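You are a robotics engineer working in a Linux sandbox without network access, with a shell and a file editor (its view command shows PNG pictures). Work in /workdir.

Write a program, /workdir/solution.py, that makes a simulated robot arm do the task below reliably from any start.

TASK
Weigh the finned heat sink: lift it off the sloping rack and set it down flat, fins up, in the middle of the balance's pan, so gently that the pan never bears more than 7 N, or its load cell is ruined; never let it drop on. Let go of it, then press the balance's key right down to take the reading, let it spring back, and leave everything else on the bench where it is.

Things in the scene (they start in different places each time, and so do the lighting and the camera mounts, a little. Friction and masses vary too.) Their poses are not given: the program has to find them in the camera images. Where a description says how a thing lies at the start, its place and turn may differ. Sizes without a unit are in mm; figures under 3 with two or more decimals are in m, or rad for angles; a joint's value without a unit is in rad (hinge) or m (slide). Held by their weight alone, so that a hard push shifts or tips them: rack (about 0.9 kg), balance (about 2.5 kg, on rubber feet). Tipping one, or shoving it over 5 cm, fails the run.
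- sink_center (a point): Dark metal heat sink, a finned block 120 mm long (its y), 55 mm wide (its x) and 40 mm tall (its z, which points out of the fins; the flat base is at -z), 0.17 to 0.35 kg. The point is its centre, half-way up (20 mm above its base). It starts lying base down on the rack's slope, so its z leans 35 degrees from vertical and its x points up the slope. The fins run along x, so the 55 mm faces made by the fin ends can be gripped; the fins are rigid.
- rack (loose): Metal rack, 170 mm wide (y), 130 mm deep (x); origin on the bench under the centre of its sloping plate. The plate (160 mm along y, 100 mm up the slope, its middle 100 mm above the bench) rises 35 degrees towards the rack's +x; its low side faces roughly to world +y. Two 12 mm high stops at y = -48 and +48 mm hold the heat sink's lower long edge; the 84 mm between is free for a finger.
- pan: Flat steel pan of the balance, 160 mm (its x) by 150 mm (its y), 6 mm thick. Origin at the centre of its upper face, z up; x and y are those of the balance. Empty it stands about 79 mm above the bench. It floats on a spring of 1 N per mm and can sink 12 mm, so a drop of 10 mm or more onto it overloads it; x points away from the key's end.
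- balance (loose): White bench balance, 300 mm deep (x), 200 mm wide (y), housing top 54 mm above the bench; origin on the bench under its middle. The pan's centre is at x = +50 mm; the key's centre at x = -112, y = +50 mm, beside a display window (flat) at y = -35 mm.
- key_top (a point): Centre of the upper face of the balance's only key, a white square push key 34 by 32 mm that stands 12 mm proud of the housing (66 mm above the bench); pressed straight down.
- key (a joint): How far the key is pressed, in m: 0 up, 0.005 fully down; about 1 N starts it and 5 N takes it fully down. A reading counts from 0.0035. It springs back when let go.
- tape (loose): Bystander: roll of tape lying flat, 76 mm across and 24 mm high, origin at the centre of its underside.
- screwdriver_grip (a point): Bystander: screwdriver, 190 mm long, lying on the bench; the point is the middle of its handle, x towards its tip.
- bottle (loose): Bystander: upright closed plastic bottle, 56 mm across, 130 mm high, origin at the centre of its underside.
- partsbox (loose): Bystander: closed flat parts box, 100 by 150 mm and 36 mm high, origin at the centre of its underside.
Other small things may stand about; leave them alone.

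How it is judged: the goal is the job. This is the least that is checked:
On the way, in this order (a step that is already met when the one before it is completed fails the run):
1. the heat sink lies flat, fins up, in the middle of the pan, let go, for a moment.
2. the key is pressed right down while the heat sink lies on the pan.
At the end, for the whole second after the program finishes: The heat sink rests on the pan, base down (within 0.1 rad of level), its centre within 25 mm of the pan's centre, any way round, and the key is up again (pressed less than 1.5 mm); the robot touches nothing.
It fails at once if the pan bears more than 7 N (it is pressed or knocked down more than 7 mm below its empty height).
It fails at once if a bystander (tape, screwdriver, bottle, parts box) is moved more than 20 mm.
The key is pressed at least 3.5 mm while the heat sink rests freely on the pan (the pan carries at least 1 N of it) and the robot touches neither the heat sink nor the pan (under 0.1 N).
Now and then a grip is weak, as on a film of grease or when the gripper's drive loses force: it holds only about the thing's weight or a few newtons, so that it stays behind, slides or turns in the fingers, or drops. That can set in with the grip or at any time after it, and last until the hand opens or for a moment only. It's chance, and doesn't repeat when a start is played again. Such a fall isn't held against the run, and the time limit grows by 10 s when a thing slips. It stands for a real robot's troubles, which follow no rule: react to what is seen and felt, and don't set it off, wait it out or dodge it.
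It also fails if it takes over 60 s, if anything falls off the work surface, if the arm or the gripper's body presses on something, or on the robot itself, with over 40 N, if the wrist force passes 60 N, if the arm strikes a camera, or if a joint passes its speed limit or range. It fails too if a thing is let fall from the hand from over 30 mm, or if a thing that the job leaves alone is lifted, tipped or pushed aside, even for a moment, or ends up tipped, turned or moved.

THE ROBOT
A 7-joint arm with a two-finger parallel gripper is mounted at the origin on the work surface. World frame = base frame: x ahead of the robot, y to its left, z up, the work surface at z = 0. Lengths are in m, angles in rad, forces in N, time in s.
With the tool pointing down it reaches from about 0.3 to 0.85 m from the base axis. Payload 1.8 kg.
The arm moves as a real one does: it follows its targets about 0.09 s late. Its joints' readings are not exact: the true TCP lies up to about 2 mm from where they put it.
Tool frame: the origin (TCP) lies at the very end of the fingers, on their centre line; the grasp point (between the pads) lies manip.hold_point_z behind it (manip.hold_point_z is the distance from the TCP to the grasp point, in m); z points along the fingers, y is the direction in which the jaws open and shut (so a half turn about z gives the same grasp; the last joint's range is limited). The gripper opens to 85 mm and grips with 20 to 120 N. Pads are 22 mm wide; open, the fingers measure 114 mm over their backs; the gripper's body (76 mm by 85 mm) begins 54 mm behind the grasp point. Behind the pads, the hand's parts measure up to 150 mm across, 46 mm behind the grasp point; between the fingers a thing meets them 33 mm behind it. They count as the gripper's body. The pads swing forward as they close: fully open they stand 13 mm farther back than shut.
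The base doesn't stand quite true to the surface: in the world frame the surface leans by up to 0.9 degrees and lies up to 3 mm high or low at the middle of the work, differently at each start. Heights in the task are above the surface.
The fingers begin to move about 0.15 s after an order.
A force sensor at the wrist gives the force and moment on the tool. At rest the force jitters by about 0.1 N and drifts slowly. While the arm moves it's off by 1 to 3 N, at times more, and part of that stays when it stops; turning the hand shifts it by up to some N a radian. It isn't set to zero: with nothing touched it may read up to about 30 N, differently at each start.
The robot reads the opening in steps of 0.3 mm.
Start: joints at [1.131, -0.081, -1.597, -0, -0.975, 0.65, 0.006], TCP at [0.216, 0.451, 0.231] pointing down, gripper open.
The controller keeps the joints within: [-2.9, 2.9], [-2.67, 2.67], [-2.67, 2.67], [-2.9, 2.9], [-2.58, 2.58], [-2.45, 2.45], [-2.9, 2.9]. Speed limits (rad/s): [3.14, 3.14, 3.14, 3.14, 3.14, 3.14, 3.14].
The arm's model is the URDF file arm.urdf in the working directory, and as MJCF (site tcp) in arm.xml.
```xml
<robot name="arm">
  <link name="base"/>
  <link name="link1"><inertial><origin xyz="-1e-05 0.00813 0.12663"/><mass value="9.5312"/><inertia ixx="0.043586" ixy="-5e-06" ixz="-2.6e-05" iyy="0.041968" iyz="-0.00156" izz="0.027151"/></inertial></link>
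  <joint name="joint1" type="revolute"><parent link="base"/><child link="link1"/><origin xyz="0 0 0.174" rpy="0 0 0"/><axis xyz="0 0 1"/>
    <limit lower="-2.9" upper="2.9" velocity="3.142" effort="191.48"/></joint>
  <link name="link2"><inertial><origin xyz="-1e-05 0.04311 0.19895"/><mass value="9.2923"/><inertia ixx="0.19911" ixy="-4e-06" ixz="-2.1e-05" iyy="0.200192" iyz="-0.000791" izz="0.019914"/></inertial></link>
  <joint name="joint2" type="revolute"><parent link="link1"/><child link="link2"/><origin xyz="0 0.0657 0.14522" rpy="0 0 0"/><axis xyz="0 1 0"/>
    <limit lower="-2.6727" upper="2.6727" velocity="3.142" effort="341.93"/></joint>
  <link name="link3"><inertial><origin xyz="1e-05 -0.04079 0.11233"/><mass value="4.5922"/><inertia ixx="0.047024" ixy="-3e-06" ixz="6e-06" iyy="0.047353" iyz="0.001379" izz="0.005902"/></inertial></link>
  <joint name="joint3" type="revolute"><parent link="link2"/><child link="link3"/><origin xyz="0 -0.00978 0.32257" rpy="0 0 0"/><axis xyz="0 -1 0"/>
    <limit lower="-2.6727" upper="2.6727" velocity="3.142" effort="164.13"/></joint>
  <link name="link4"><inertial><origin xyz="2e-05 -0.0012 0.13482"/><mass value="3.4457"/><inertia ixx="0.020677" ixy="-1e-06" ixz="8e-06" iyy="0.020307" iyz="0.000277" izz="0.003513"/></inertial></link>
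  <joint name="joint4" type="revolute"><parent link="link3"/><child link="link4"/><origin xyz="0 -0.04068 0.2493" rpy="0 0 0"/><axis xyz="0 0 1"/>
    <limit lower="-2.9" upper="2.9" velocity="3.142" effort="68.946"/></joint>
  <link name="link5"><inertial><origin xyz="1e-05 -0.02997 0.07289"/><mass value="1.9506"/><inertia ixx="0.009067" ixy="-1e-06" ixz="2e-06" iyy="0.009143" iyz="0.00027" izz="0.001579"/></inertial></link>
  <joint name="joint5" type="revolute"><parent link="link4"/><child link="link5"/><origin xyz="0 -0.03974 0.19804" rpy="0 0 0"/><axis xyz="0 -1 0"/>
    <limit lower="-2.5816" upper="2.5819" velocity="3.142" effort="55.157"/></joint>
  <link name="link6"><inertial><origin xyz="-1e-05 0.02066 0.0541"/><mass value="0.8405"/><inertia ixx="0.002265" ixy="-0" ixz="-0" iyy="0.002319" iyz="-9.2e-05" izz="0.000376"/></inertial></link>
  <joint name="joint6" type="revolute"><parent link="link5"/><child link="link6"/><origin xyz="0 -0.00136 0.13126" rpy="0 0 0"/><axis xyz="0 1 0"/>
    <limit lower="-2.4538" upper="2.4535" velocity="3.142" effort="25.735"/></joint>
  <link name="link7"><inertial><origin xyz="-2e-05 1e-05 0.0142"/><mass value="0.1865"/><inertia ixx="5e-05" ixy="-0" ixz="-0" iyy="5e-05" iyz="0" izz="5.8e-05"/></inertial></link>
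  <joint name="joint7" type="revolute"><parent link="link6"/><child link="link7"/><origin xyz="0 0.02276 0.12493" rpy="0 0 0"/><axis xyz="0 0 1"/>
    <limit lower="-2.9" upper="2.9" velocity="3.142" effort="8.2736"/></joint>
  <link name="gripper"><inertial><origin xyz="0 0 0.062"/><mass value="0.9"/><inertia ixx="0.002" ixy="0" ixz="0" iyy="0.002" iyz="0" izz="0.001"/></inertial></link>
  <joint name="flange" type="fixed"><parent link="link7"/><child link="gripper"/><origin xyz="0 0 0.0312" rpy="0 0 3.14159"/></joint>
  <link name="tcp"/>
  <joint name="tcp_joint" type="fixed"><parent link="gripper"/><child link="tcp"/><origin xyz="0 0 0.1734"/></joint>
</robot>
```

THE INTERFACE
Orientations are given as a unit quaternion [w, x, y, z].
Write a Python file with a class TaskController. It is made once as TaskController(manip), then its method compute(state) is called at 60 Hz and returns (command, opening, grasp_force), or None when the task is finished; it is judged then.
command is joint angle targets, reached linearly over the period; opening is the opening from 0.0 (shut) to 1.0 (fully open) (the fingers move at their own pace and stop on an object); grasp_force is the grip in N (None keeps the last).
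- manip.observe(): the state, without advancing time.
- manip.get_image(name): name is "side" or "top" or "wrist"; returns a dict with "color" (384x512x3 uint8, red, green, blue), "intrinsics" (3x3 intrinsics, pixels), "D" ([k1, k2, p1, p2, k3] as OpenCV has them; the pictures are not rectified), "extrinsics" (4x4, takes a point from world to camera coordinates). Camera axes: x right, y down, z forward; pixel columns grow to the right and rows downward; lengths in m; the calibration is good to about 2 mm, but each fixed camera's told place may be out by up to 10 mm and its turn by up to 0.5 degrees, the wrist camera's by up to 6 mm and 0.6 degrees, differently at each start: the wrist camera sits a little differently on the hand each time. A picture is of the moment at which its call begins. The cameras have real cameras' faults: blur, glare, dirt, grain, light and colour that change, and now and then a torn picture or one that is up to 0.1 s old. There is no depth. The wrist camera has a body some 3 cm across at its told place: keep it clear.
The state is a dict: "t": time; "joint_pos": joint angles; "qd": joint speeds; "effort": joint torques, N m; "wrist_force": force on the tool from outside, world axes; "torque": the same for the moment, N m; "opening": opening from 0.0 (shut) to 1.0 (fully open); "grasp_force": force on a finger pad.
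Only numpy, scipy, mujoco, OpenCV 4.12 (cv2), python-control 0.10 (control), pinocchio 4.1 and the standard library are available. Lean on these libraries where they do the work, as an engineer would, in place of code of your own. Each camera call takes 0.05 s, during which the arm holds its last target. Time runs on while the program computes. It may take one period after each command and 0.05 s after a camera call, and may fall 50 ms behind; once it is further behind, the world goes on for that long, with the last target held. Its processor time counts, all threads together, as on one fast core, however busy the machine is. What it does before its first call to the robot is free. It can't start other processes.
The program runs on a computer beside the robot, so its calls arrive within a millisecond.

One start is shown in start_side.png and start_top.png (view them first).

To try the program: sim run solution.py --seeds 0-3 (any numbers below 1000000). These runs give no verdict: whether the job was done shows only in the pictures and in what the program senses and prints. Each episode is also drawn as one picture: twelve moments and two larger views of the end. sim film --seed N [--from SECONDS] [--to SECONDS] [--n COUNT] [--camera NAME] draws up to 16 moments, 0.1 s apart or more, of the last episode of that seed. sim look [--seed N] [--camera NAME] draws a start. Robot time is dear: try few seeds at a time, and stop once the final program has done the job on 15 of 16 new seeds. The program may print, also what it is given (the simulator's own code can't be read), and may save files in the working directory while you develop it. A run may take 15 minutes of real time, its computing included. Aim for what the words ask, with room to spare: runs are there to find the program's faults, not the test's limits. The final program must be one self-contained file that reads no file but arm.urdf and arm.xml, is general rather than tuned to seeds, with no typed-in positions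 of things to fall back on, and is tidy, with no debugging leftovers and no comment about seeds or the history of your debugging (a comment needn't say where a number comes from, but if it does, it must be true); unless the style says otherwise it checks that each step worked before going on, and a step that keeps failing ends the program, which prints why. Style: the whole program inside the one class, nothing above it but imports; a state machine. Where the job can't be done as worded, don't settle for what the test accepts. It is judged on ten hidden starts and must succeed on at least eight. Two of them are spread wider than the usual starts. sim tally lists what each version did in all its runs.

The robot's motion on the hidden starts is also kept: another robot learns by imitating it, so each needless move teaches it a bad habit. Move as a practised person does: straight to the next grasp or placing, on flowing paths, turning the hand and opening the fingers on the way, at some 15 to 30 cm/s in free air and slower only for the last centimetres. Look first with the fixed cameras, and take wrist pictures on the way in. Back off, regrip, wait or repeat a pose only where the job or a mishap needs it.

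View /workdir/start_side.png

View /workdir/start_top.png

```bash
cd /workdir; ls -la; cat arm.xml; sim --help; nproc; python -V
```

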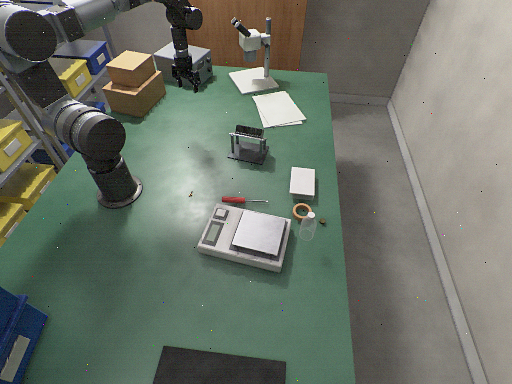

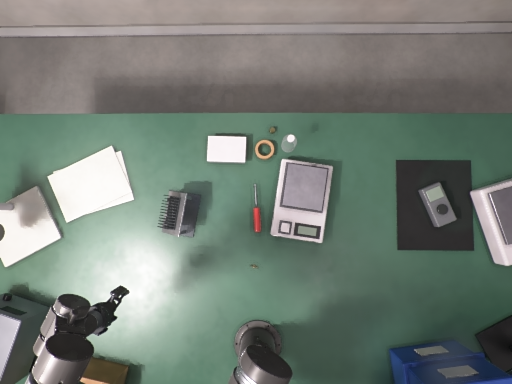

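```text
total 560
drwxr-xr-x  3 agent agent   4096 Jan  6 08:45 .
drwxr-xr-x 23 root  root    4096 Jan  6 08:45 ..
-rw-r--r--  1 agent agent   3495 Jan  1  1970 arm.urdf
-rw-r--r--  1 agent agent   2429 Jan  1  1970 arm.xml
drwxr-xr-x  2 agent agent   4096 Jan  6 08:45 pics
-rw-r--r--  1 agent agent 360722 Jan  1  1970 start_side.png
-rw-r--r--  1 agent agent 187057 Jan  1  1970 start_top.png
<mujoco model="arm">
  <compiler angle="radian" eulerseq="XYZ"/>
  <worldbody>
    <body name="link1" pos="0 0 0.174" euler="0 0 0">
      <joint name="joint1" axis="0 0 1" range="-2.9 2.9" armature="3.29"/>
      <inertial pos="-1e-05 0.00813 0.12663" mass="9.5312" fullinertia="0.043586 0.041968 0.027151 -5e-06 -2.6e-05 -0.00156"/>
      <body name="link2" pos="0 0.0657 0.14522" euler="0 0 0">
        <joint name="joint2" axis="0 1 0" range="-2.6727 2.6727" armature="8.61"/>
        <inertial pos="-1e-05 0.04311 0.19895" mass="9.2923" fullinertia="0.19911 0.200192 0.019914 -4e-06 -2.1e-05 -0.000791"/>
        <body name="link3" pos="0 -0.00978 0.32257" euler="0 0 0">
          <joint name="joint3" axis="0 -1 0" range="-2.6727 2.6727" armature="2.92"/>
          <inertial pos="1e-05 -0.04079 0.11233" mass="4.5922" fullinertia="0.047024 0.047353 0.005902 -3e-06 6e-06 0.001379"/>
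          <body name="link4" pos="0 -0.04068 0.2493" euler="0 0 0">
            <joint name="joint4" axis="0 0 1" range="-2.9 2.9" armature="0.562"/>
            <inertial pos="2e-05 -0.0012 0.13482" mass="3.4457" fullinertia="0.020677 0.020307 0.003513 -1e-06 8e-06 0.000277"/>
            <body name="link5" pos="0 -0.03974 0.19804" euler="0 0 0">
              <joint name="joint5" axis="0 -1 0" range="-2.5816 2.5819" armature="0.531"/>
              <inertial pos="1e-05 -0.02997 0.07289" mass="1.9506" fullinertia="0.009067 0.009143 0.001579 -1e-06 2e-06 0.00027"/>
              <body name="link6" pos="0 -0.00136 0.13126" euler="0 0 0">
                <joint name="joint6" axis="0 1 0" range="-2.4538 2.4535" armature="0.187"/>
                <inertial pos="-1e-05 0.02066 0.0541" mass="0.8405" fullinertia="0.002265 0.002319 0.000376 -0 -0 -9.2e-05"/>
                <body name="link7" pos="0 0.02276 0.12493" euler="0 0 0">
                  <joint name="joint7" axis="0 0 1" range="-2.9 2.9" armature="0.0186"/>
                  <inertial pos="-2e-05 1e-05 0.0142" mass="0.1865" fullinertia="5e-05 5e-05 5.8e-05 -0 -0 0"/>
                  <body name="gripper" pos="0 0 0.0312" euler="0 0 3.14159">
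                    <inertial pos="0 0 0.062" mass="0.9" diaginertia="0.002 0.002 0.001"/>
                    <site name="tcp" pos="0 0 0.1734"/>
                  </body>
                </body>
              </body>
            </body>
          </body>
        </body>
      </body>
    </body>
  </worldbody>
</mujoco>usage: sim [-h] {run,look,film,tally} ...

positional arguments:
  {run,look,film,tally}

options:
  -h, --help            show this help message and exit
4
Python 3.13.15
```

```bash
cd /workdir; for c in run look film tally; do sim $c --help; done; ls pics; python -c "
import cv2
for n in ['side','top']:
    print(cv2.imread(f'start_{n}.png').shape)
"; pip list 2>/dev/null
```

```text
usage: sim run [-h] [--seeds SEEDS] [--film] program

positional arguments:
  program

options:
  -h, --help     show this help message and exit
  --seeds SEEDS
  --film
usage: sim look [-h] [--seed SEED] [--camera CAMERA]

options:
  -h, --help       show this help message and exit
  --seed SEED
  --camera CAMERA
usage: sim film [-h] [--seed SEED] [--from START] [--to STOP] [--n N]
                [--camera CAMERA]

options:
  -h, --help       show this help message and exit
  --seed SEED
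  --from START
  --to STOP
  --n N
  --camera CAMERA
usage: sim tally [-h] [program]

positional arguments:
  program

options:
  -h, --help  show this help message and exit
(384, 512, 3)
(384, 512, 3)
```

```bash
cd /workdir; mkdir -p dev data; cat > dev/grab.py <<'E'
import numpy as np, pickle, os, time
class TaskController:
    def __init__(s, manip):
        s.m=manip
        print([a for a in dir(manip) if not a.startswith('_')], manip.hold_point_z)
    def compute(s, st):
        d={'st':st}
        for n in ['top','side','wrist']:
            d[n]=[s.m.get_image(n) for _ in range(2)]
        k=0
        while os.path.exists(f'/workdir/data/g{k}.pkl'): k+=1
        pickle.dump(d,open(f'/workdir/data/g{k}.pkl','wb'))
        print(k, st)
        return None
E
time sim run dev/grab.py --seeds 0-3; ls data pics
```

```text
seed 0: ran (1.6 s)
  peaks (forces smoothed over 0.04 s; joint_speed as a share of its limit): {'wrist_N': 0.13, 'joint_speed': 0.0}
  printed:
    ['PlanningError', 'get_image', 'hold_point_z', 'observe'] 0.0187
    0 {'t': 0.0, 'joint_pos': array([ 1.13115901e+00, -7.55407268e-02, -1.59726384e+00,  1.34440400e-03,
           -9.77356003e-01,  6.50433081e-01,  6.20415601e-03]), 'qd': array([-0.00034527, -0.00053029, -0.00014089,  0.00085815, -0.00036141,
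            0.00303679,  0.00014305]), 'effort': array([-6.95391046e-02, -3.42770012e+01,  4.68764903e+01, -1.76857010e+00,
            2.23805117e+00,  2.51116380e-02,  1.44267411e-02]), 'wrist_force': array([ 2.47746005,  4.5559723 , -7.61813121]), 'torque': array([ 0.10577339, -0.14247029, -0.05340727]), 'grasp_force': 0.0, 'opening': 0.9991803278688525}
seed 1: ran (1.6 s)
  peaks (forces smoothed over 0.04 s; joint_speed as a share of its limit): {'wrist_N': 0.85, 'joint_speed': 0.01}
  printed:
    ['PlanningError', 'get_image', 'hold_point_z', 'observe'] 0.0187
    3 {'t': 0.0, 'joint_pos': array([ 1.13127990e+00, -7.58323174e-02, -1.60905873e+00,  1.35909225e-03,
           -9.77281167e-01,  6.50464111e-01,  6.19931332e-03]), 'qd': array([-0.00171528,  0.01988116, -0.03115369,  0.00604964, -0.0100779 ,
            0.0087393 ,  0.0005958 ]), 'effort': array([-4.44270071e-01, -3.32770394e+01,  3.69990433e+01, -1.79080975e+00,
            2.22568460e+00,  1.43040720e-02,  1.41770832e-02]), 'wrist_force': array([ 0.62162832, -4.49000685, -1.96839534]), 'torque': array([-0.043664  ,  0.00738184, -0.05431331]), 'grasp_force': 0.0, 'opening': 0.9991803278688525}
seed 2: ran (1.6 s)
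  peaks (forces smoothed over 0.04 s; joint_speed as a share of its limit): {'wrist_N': 0.85, 'joint_speed': 0.01}
  printed:
    ['PlanningError', 'get_image', 'hold_point_z', 'observe'] 0.0187
    1 {'t': 0.0, 'joint_pos': array([ 1.13116201e+00, -7.56921042e-02, -1.60903448e+00,  1.32830992e-03,
           -9.77268310e-01,  6.50332211e-01,  6.20096091e-03]), 'qd': array([ 1.17247179e-04,  2.04086311e-02, -3.23699551e-02,  3.96673631e-03,
           -1.03940496e-02,  7.16791696e-03,  8.24218082e-05]), 'effort': array([ 2.14832444e-02, -3.41392437e+01,  3.68970990e+01, -1.75966262e+00,
            2.09642305e+00,  6.72309715e-02, -2.47161039e-03]), 'wrist_force': array([-0.18707237, -1.59038695, -6.57670593]), 'torque': array([ 0.06524178,  0.09152559, -0.02589361]), 'grasp_force': 0.0, 'opening': 0.9991803278688525}
seed 3: ran (1.6 s)
  peaks (forces smoothed over 0.04 s; joint_speed as a share of its limit): {'wrist_N': 0.1, 'joint_speed': 0.0}
  printed:
    ['PlanningError', 'get_image', 'hold_point_z', 'observe'] 0.0187
    2 {'t': 0.0, 'joint_pos': array([ 1.13102281e+00, -7.55169890e-02, -1.59726922e+00,  1.28094249e-03,
           -9.77338771e-01,  6.50419359e-01,  6.20189528e-03]), 'qd': array([ 1.14819862e-03,  5.89495796e-04,  5.87281936e-04, -3.81843047e-04,
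           -6.53924673e-04,  2.18032335e-04,  1.82074372e-05]), 'effort': array([ 4.84184795e-01, -3.44119243e+01,  4.68575190e+01, -1.69454486e+00,
            2.22685605e+00,  4.37214044e-02,  1.73974775e-02]), 'wrist_force': array([2.19503483, 0.09246903, 0.40284019]), 'torque': array([ 0.00054172, -0.03471588, -0.02059879]), 'grasp_force': 0.0, 'opening': 0.9991803278688525}
4 run
data:
g0.pkl
g1.pkl
g2.pkl
g3.pkl

pics:

real	0m9.676s
user	0m0.037s
sys	0m0.028s
```

```bash
cd /workdir; cat > dev/v.py <<'E'
import pickle,cv2,numpy as np,mujoco
np.set_printoptions(precision=4,suppress=True)
m=mujoco.MjModel.from_xml_path('arm.xml');dd=mujoco.MjData(m)
rows=[]
for k in range(4):
    d=pickle.load(open(f'data/g{k}.pkl','rb'))
    dd.qpos[:]=d['st']['joint_pos'];mujoco.mj_forward(m,dd)
    T=np.eye(4);T[:3,:3]=dd.site_xmat[0].reshape(3,3);T[:3,3]=dd.site_xpos[0]
    for n in ['top','side','wrist']:
        i=d[n][0]
        if k<2:
            print(n,i.keys(),i['intrinsics'],i['D'],np.linalg.inv(i['extrinsics']),sep='\n')
    print(T,np.linalg.inv(T)@np.linalg.inv(d['wrist'][0]['extrinsics']))
    rows.append(np.hstack([d[n][0]['color'] for n in ['top','side','wrist']]))
cv2.imwrite('pics/a.png',np.vstack(rows)[...,::-1])
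E
python dev/v.py
```

View /workdir/pics/a.png

```text
top
dict_keys(['color', 'intrinsics', 'D', 'extrinsics'])
[[310.856   0.    251.748]
 [  0.    310.816 195.22 ]
 [  0.      0.      1.   ]]
[-0.0498  0.0519 -0.0003  0.0008 -0.0152]
[[-0.0102 -0.9964  0.0841  0.4871]
 [-0.9999  0.0107  0.0057 -0.005 ]
 [-0.0065 -0.084  -0.9964  1.2343]
 [ 0.      0.      0.      1.    ]]
side
dict_keys(['color', 'intrinsics', 'D', 'extrinsics'])
[[293.384   0.    256.524]
 [  0.    293.432 185.292]
 [  0.      0.      1.   ]]
[-0.0328  0.0366 -0.0002  0.     -0.0126]
[[ 0.9955  0.0729 -0.0603  0.648 ]
 [ 0.0946 -0.7462  0.659  -0.7445]
 [ 0.003  -0.6617 -0.7497  0.9462]
 [ 0.      0.      0.      1.    ]]
wrist
dict_keys(['color', 'intrinsics', 'D', 'extrinsics'])
[[313.552   0.    258.572]
 [  0.    313.152 194.172]
 [  0.      0.      1.   ]]
[-0.053   0.0597 -0.      0.0013 -0.0202]
[[ 0.9019 -0.4143 -0.1226  0.2336]
 [-0.432  -0.8659 -0.2521  0.5199]
 [-0.0017  0.2803 -0.9599  0.3704]
 [ 0.      0.      0.      1.    ]]
[[ 0.4311  0.9023 -0.0046  0.2144]
 [ 0.9023 -0.4312 -0.0066  0.45  ]
 [-0.0079 -0.0013 -1.      0.2282]
 [ 0.      0.      0.      1.    ]] [[-0.001  -0.9621 -0.2727  0.0702]
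 [ 1.     -0.0008 -0.0007 -0.013 ]
 [ 0.0004 -0.2727  0.9621 -0.1427]
 [ 0.      0.      0.      1.    ]]
top
dict_keys(['color', 'intrinsics', 'D', 'extrinsics'])
[[310.856   0.    251.748]
 [  0.    310.816 195.22 ]
 [  0.      0.      1.   ]]
[-0.0498  0.0519 -0.0003  0.0008 -0.0152]
[[ 0.0139 -0.9955  0.0941  0.476 ]
 [-0.9998 -0.0152 -0.0133  0.0194]
 [ 0.0147 -0.0939 -0.9955  1.2587]
 [ 0.      0.      0.      1.    ]]
side
dict_keys(['color', 'intrinsics', 'D', 'extrinsics'])
[[293.384   0.    256.524]
 [  0.    293.432 185.292]
 [  0.      0.      1.   ]]
[-0.0328  0.0366 -0.0002  0.     -0.0126]
[[ 0.9966  0.0728 -0.0389  0.6423]
 [ 0.0809 -0.7701  0.6327 -0.7265]
 [ 0.0161 -0.6337 -0.7734  0.9792]
 [ 0.      0.      0.      1.    ]]
wrist
dict_keys(['color', 'intrinsics', 'D', 'extrinsics'])
[[313.552   0.    258.572]
 [  0.    313.152 194.172]
 [  0.      0.      1.   ]]
[-0.053   0.0597 -0.      0.0013 -0.0202]
[[ 0.9018 -0.4128 -0.1275  0.2322]
 [-0.4321 -0.8628 -0.2625  0.5169]
 [-0.0016  0.2918 -0.9565  0.3632]
 [ 0.      0.      0.      1.    ]]
[[ 0.4311  0.9023 -0.0094  0.2124]
 [ 0.9021 -0.4312 -0.0169  0.4457]
 [-0.0194 -0.0012 -0.9998  0.2221]
 [ 0.      0.      0.      1.    ]] [[-0.001  -0.9619 -0.2733  0.07  ]
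 [ 1.     -0.0009 -0.0007 -0.013 ]
 [ 0.0004 -0.2733  0.9619 -0.1424]
 [ 0.      0.      0.      1.    ]]
[[ 0.4313  0.9022 -0.0045  0.2145]
 [ 0.9022 -0.4313 -0.0066  0.45  ]
 [-0.0079 -0.0012 -1.      0.2282]
 [ 0.      0.      0.      1.    ]] [[-0.001  -0.9621 -0.2727  0.0702]
 [ 1.     -0.0008 -0.0007 -0.013 ]
 [ 0.0004 -0.2727  0.9621 -0.1427]
 [ 0.      0.      0.      1.    ]]
[[ 0.431   0.9023 -0.0095  0.2123]
 [ 0.9022 -0.4311 -0.017   0.4457]
 [-0.0194 -0.0012 -0.9998  0.2222]
 [ 0.      0.      0.      1.    ]] [[-0.001  -0.9619 -0.2733  0.07  ]
 [ 1.     -0.0008 -0.0007 -0.013 ]
 [ 0.0004 -0.2733  0.9619 -0.1424]
 [ 0.      0.      0.      1.    ]]
```

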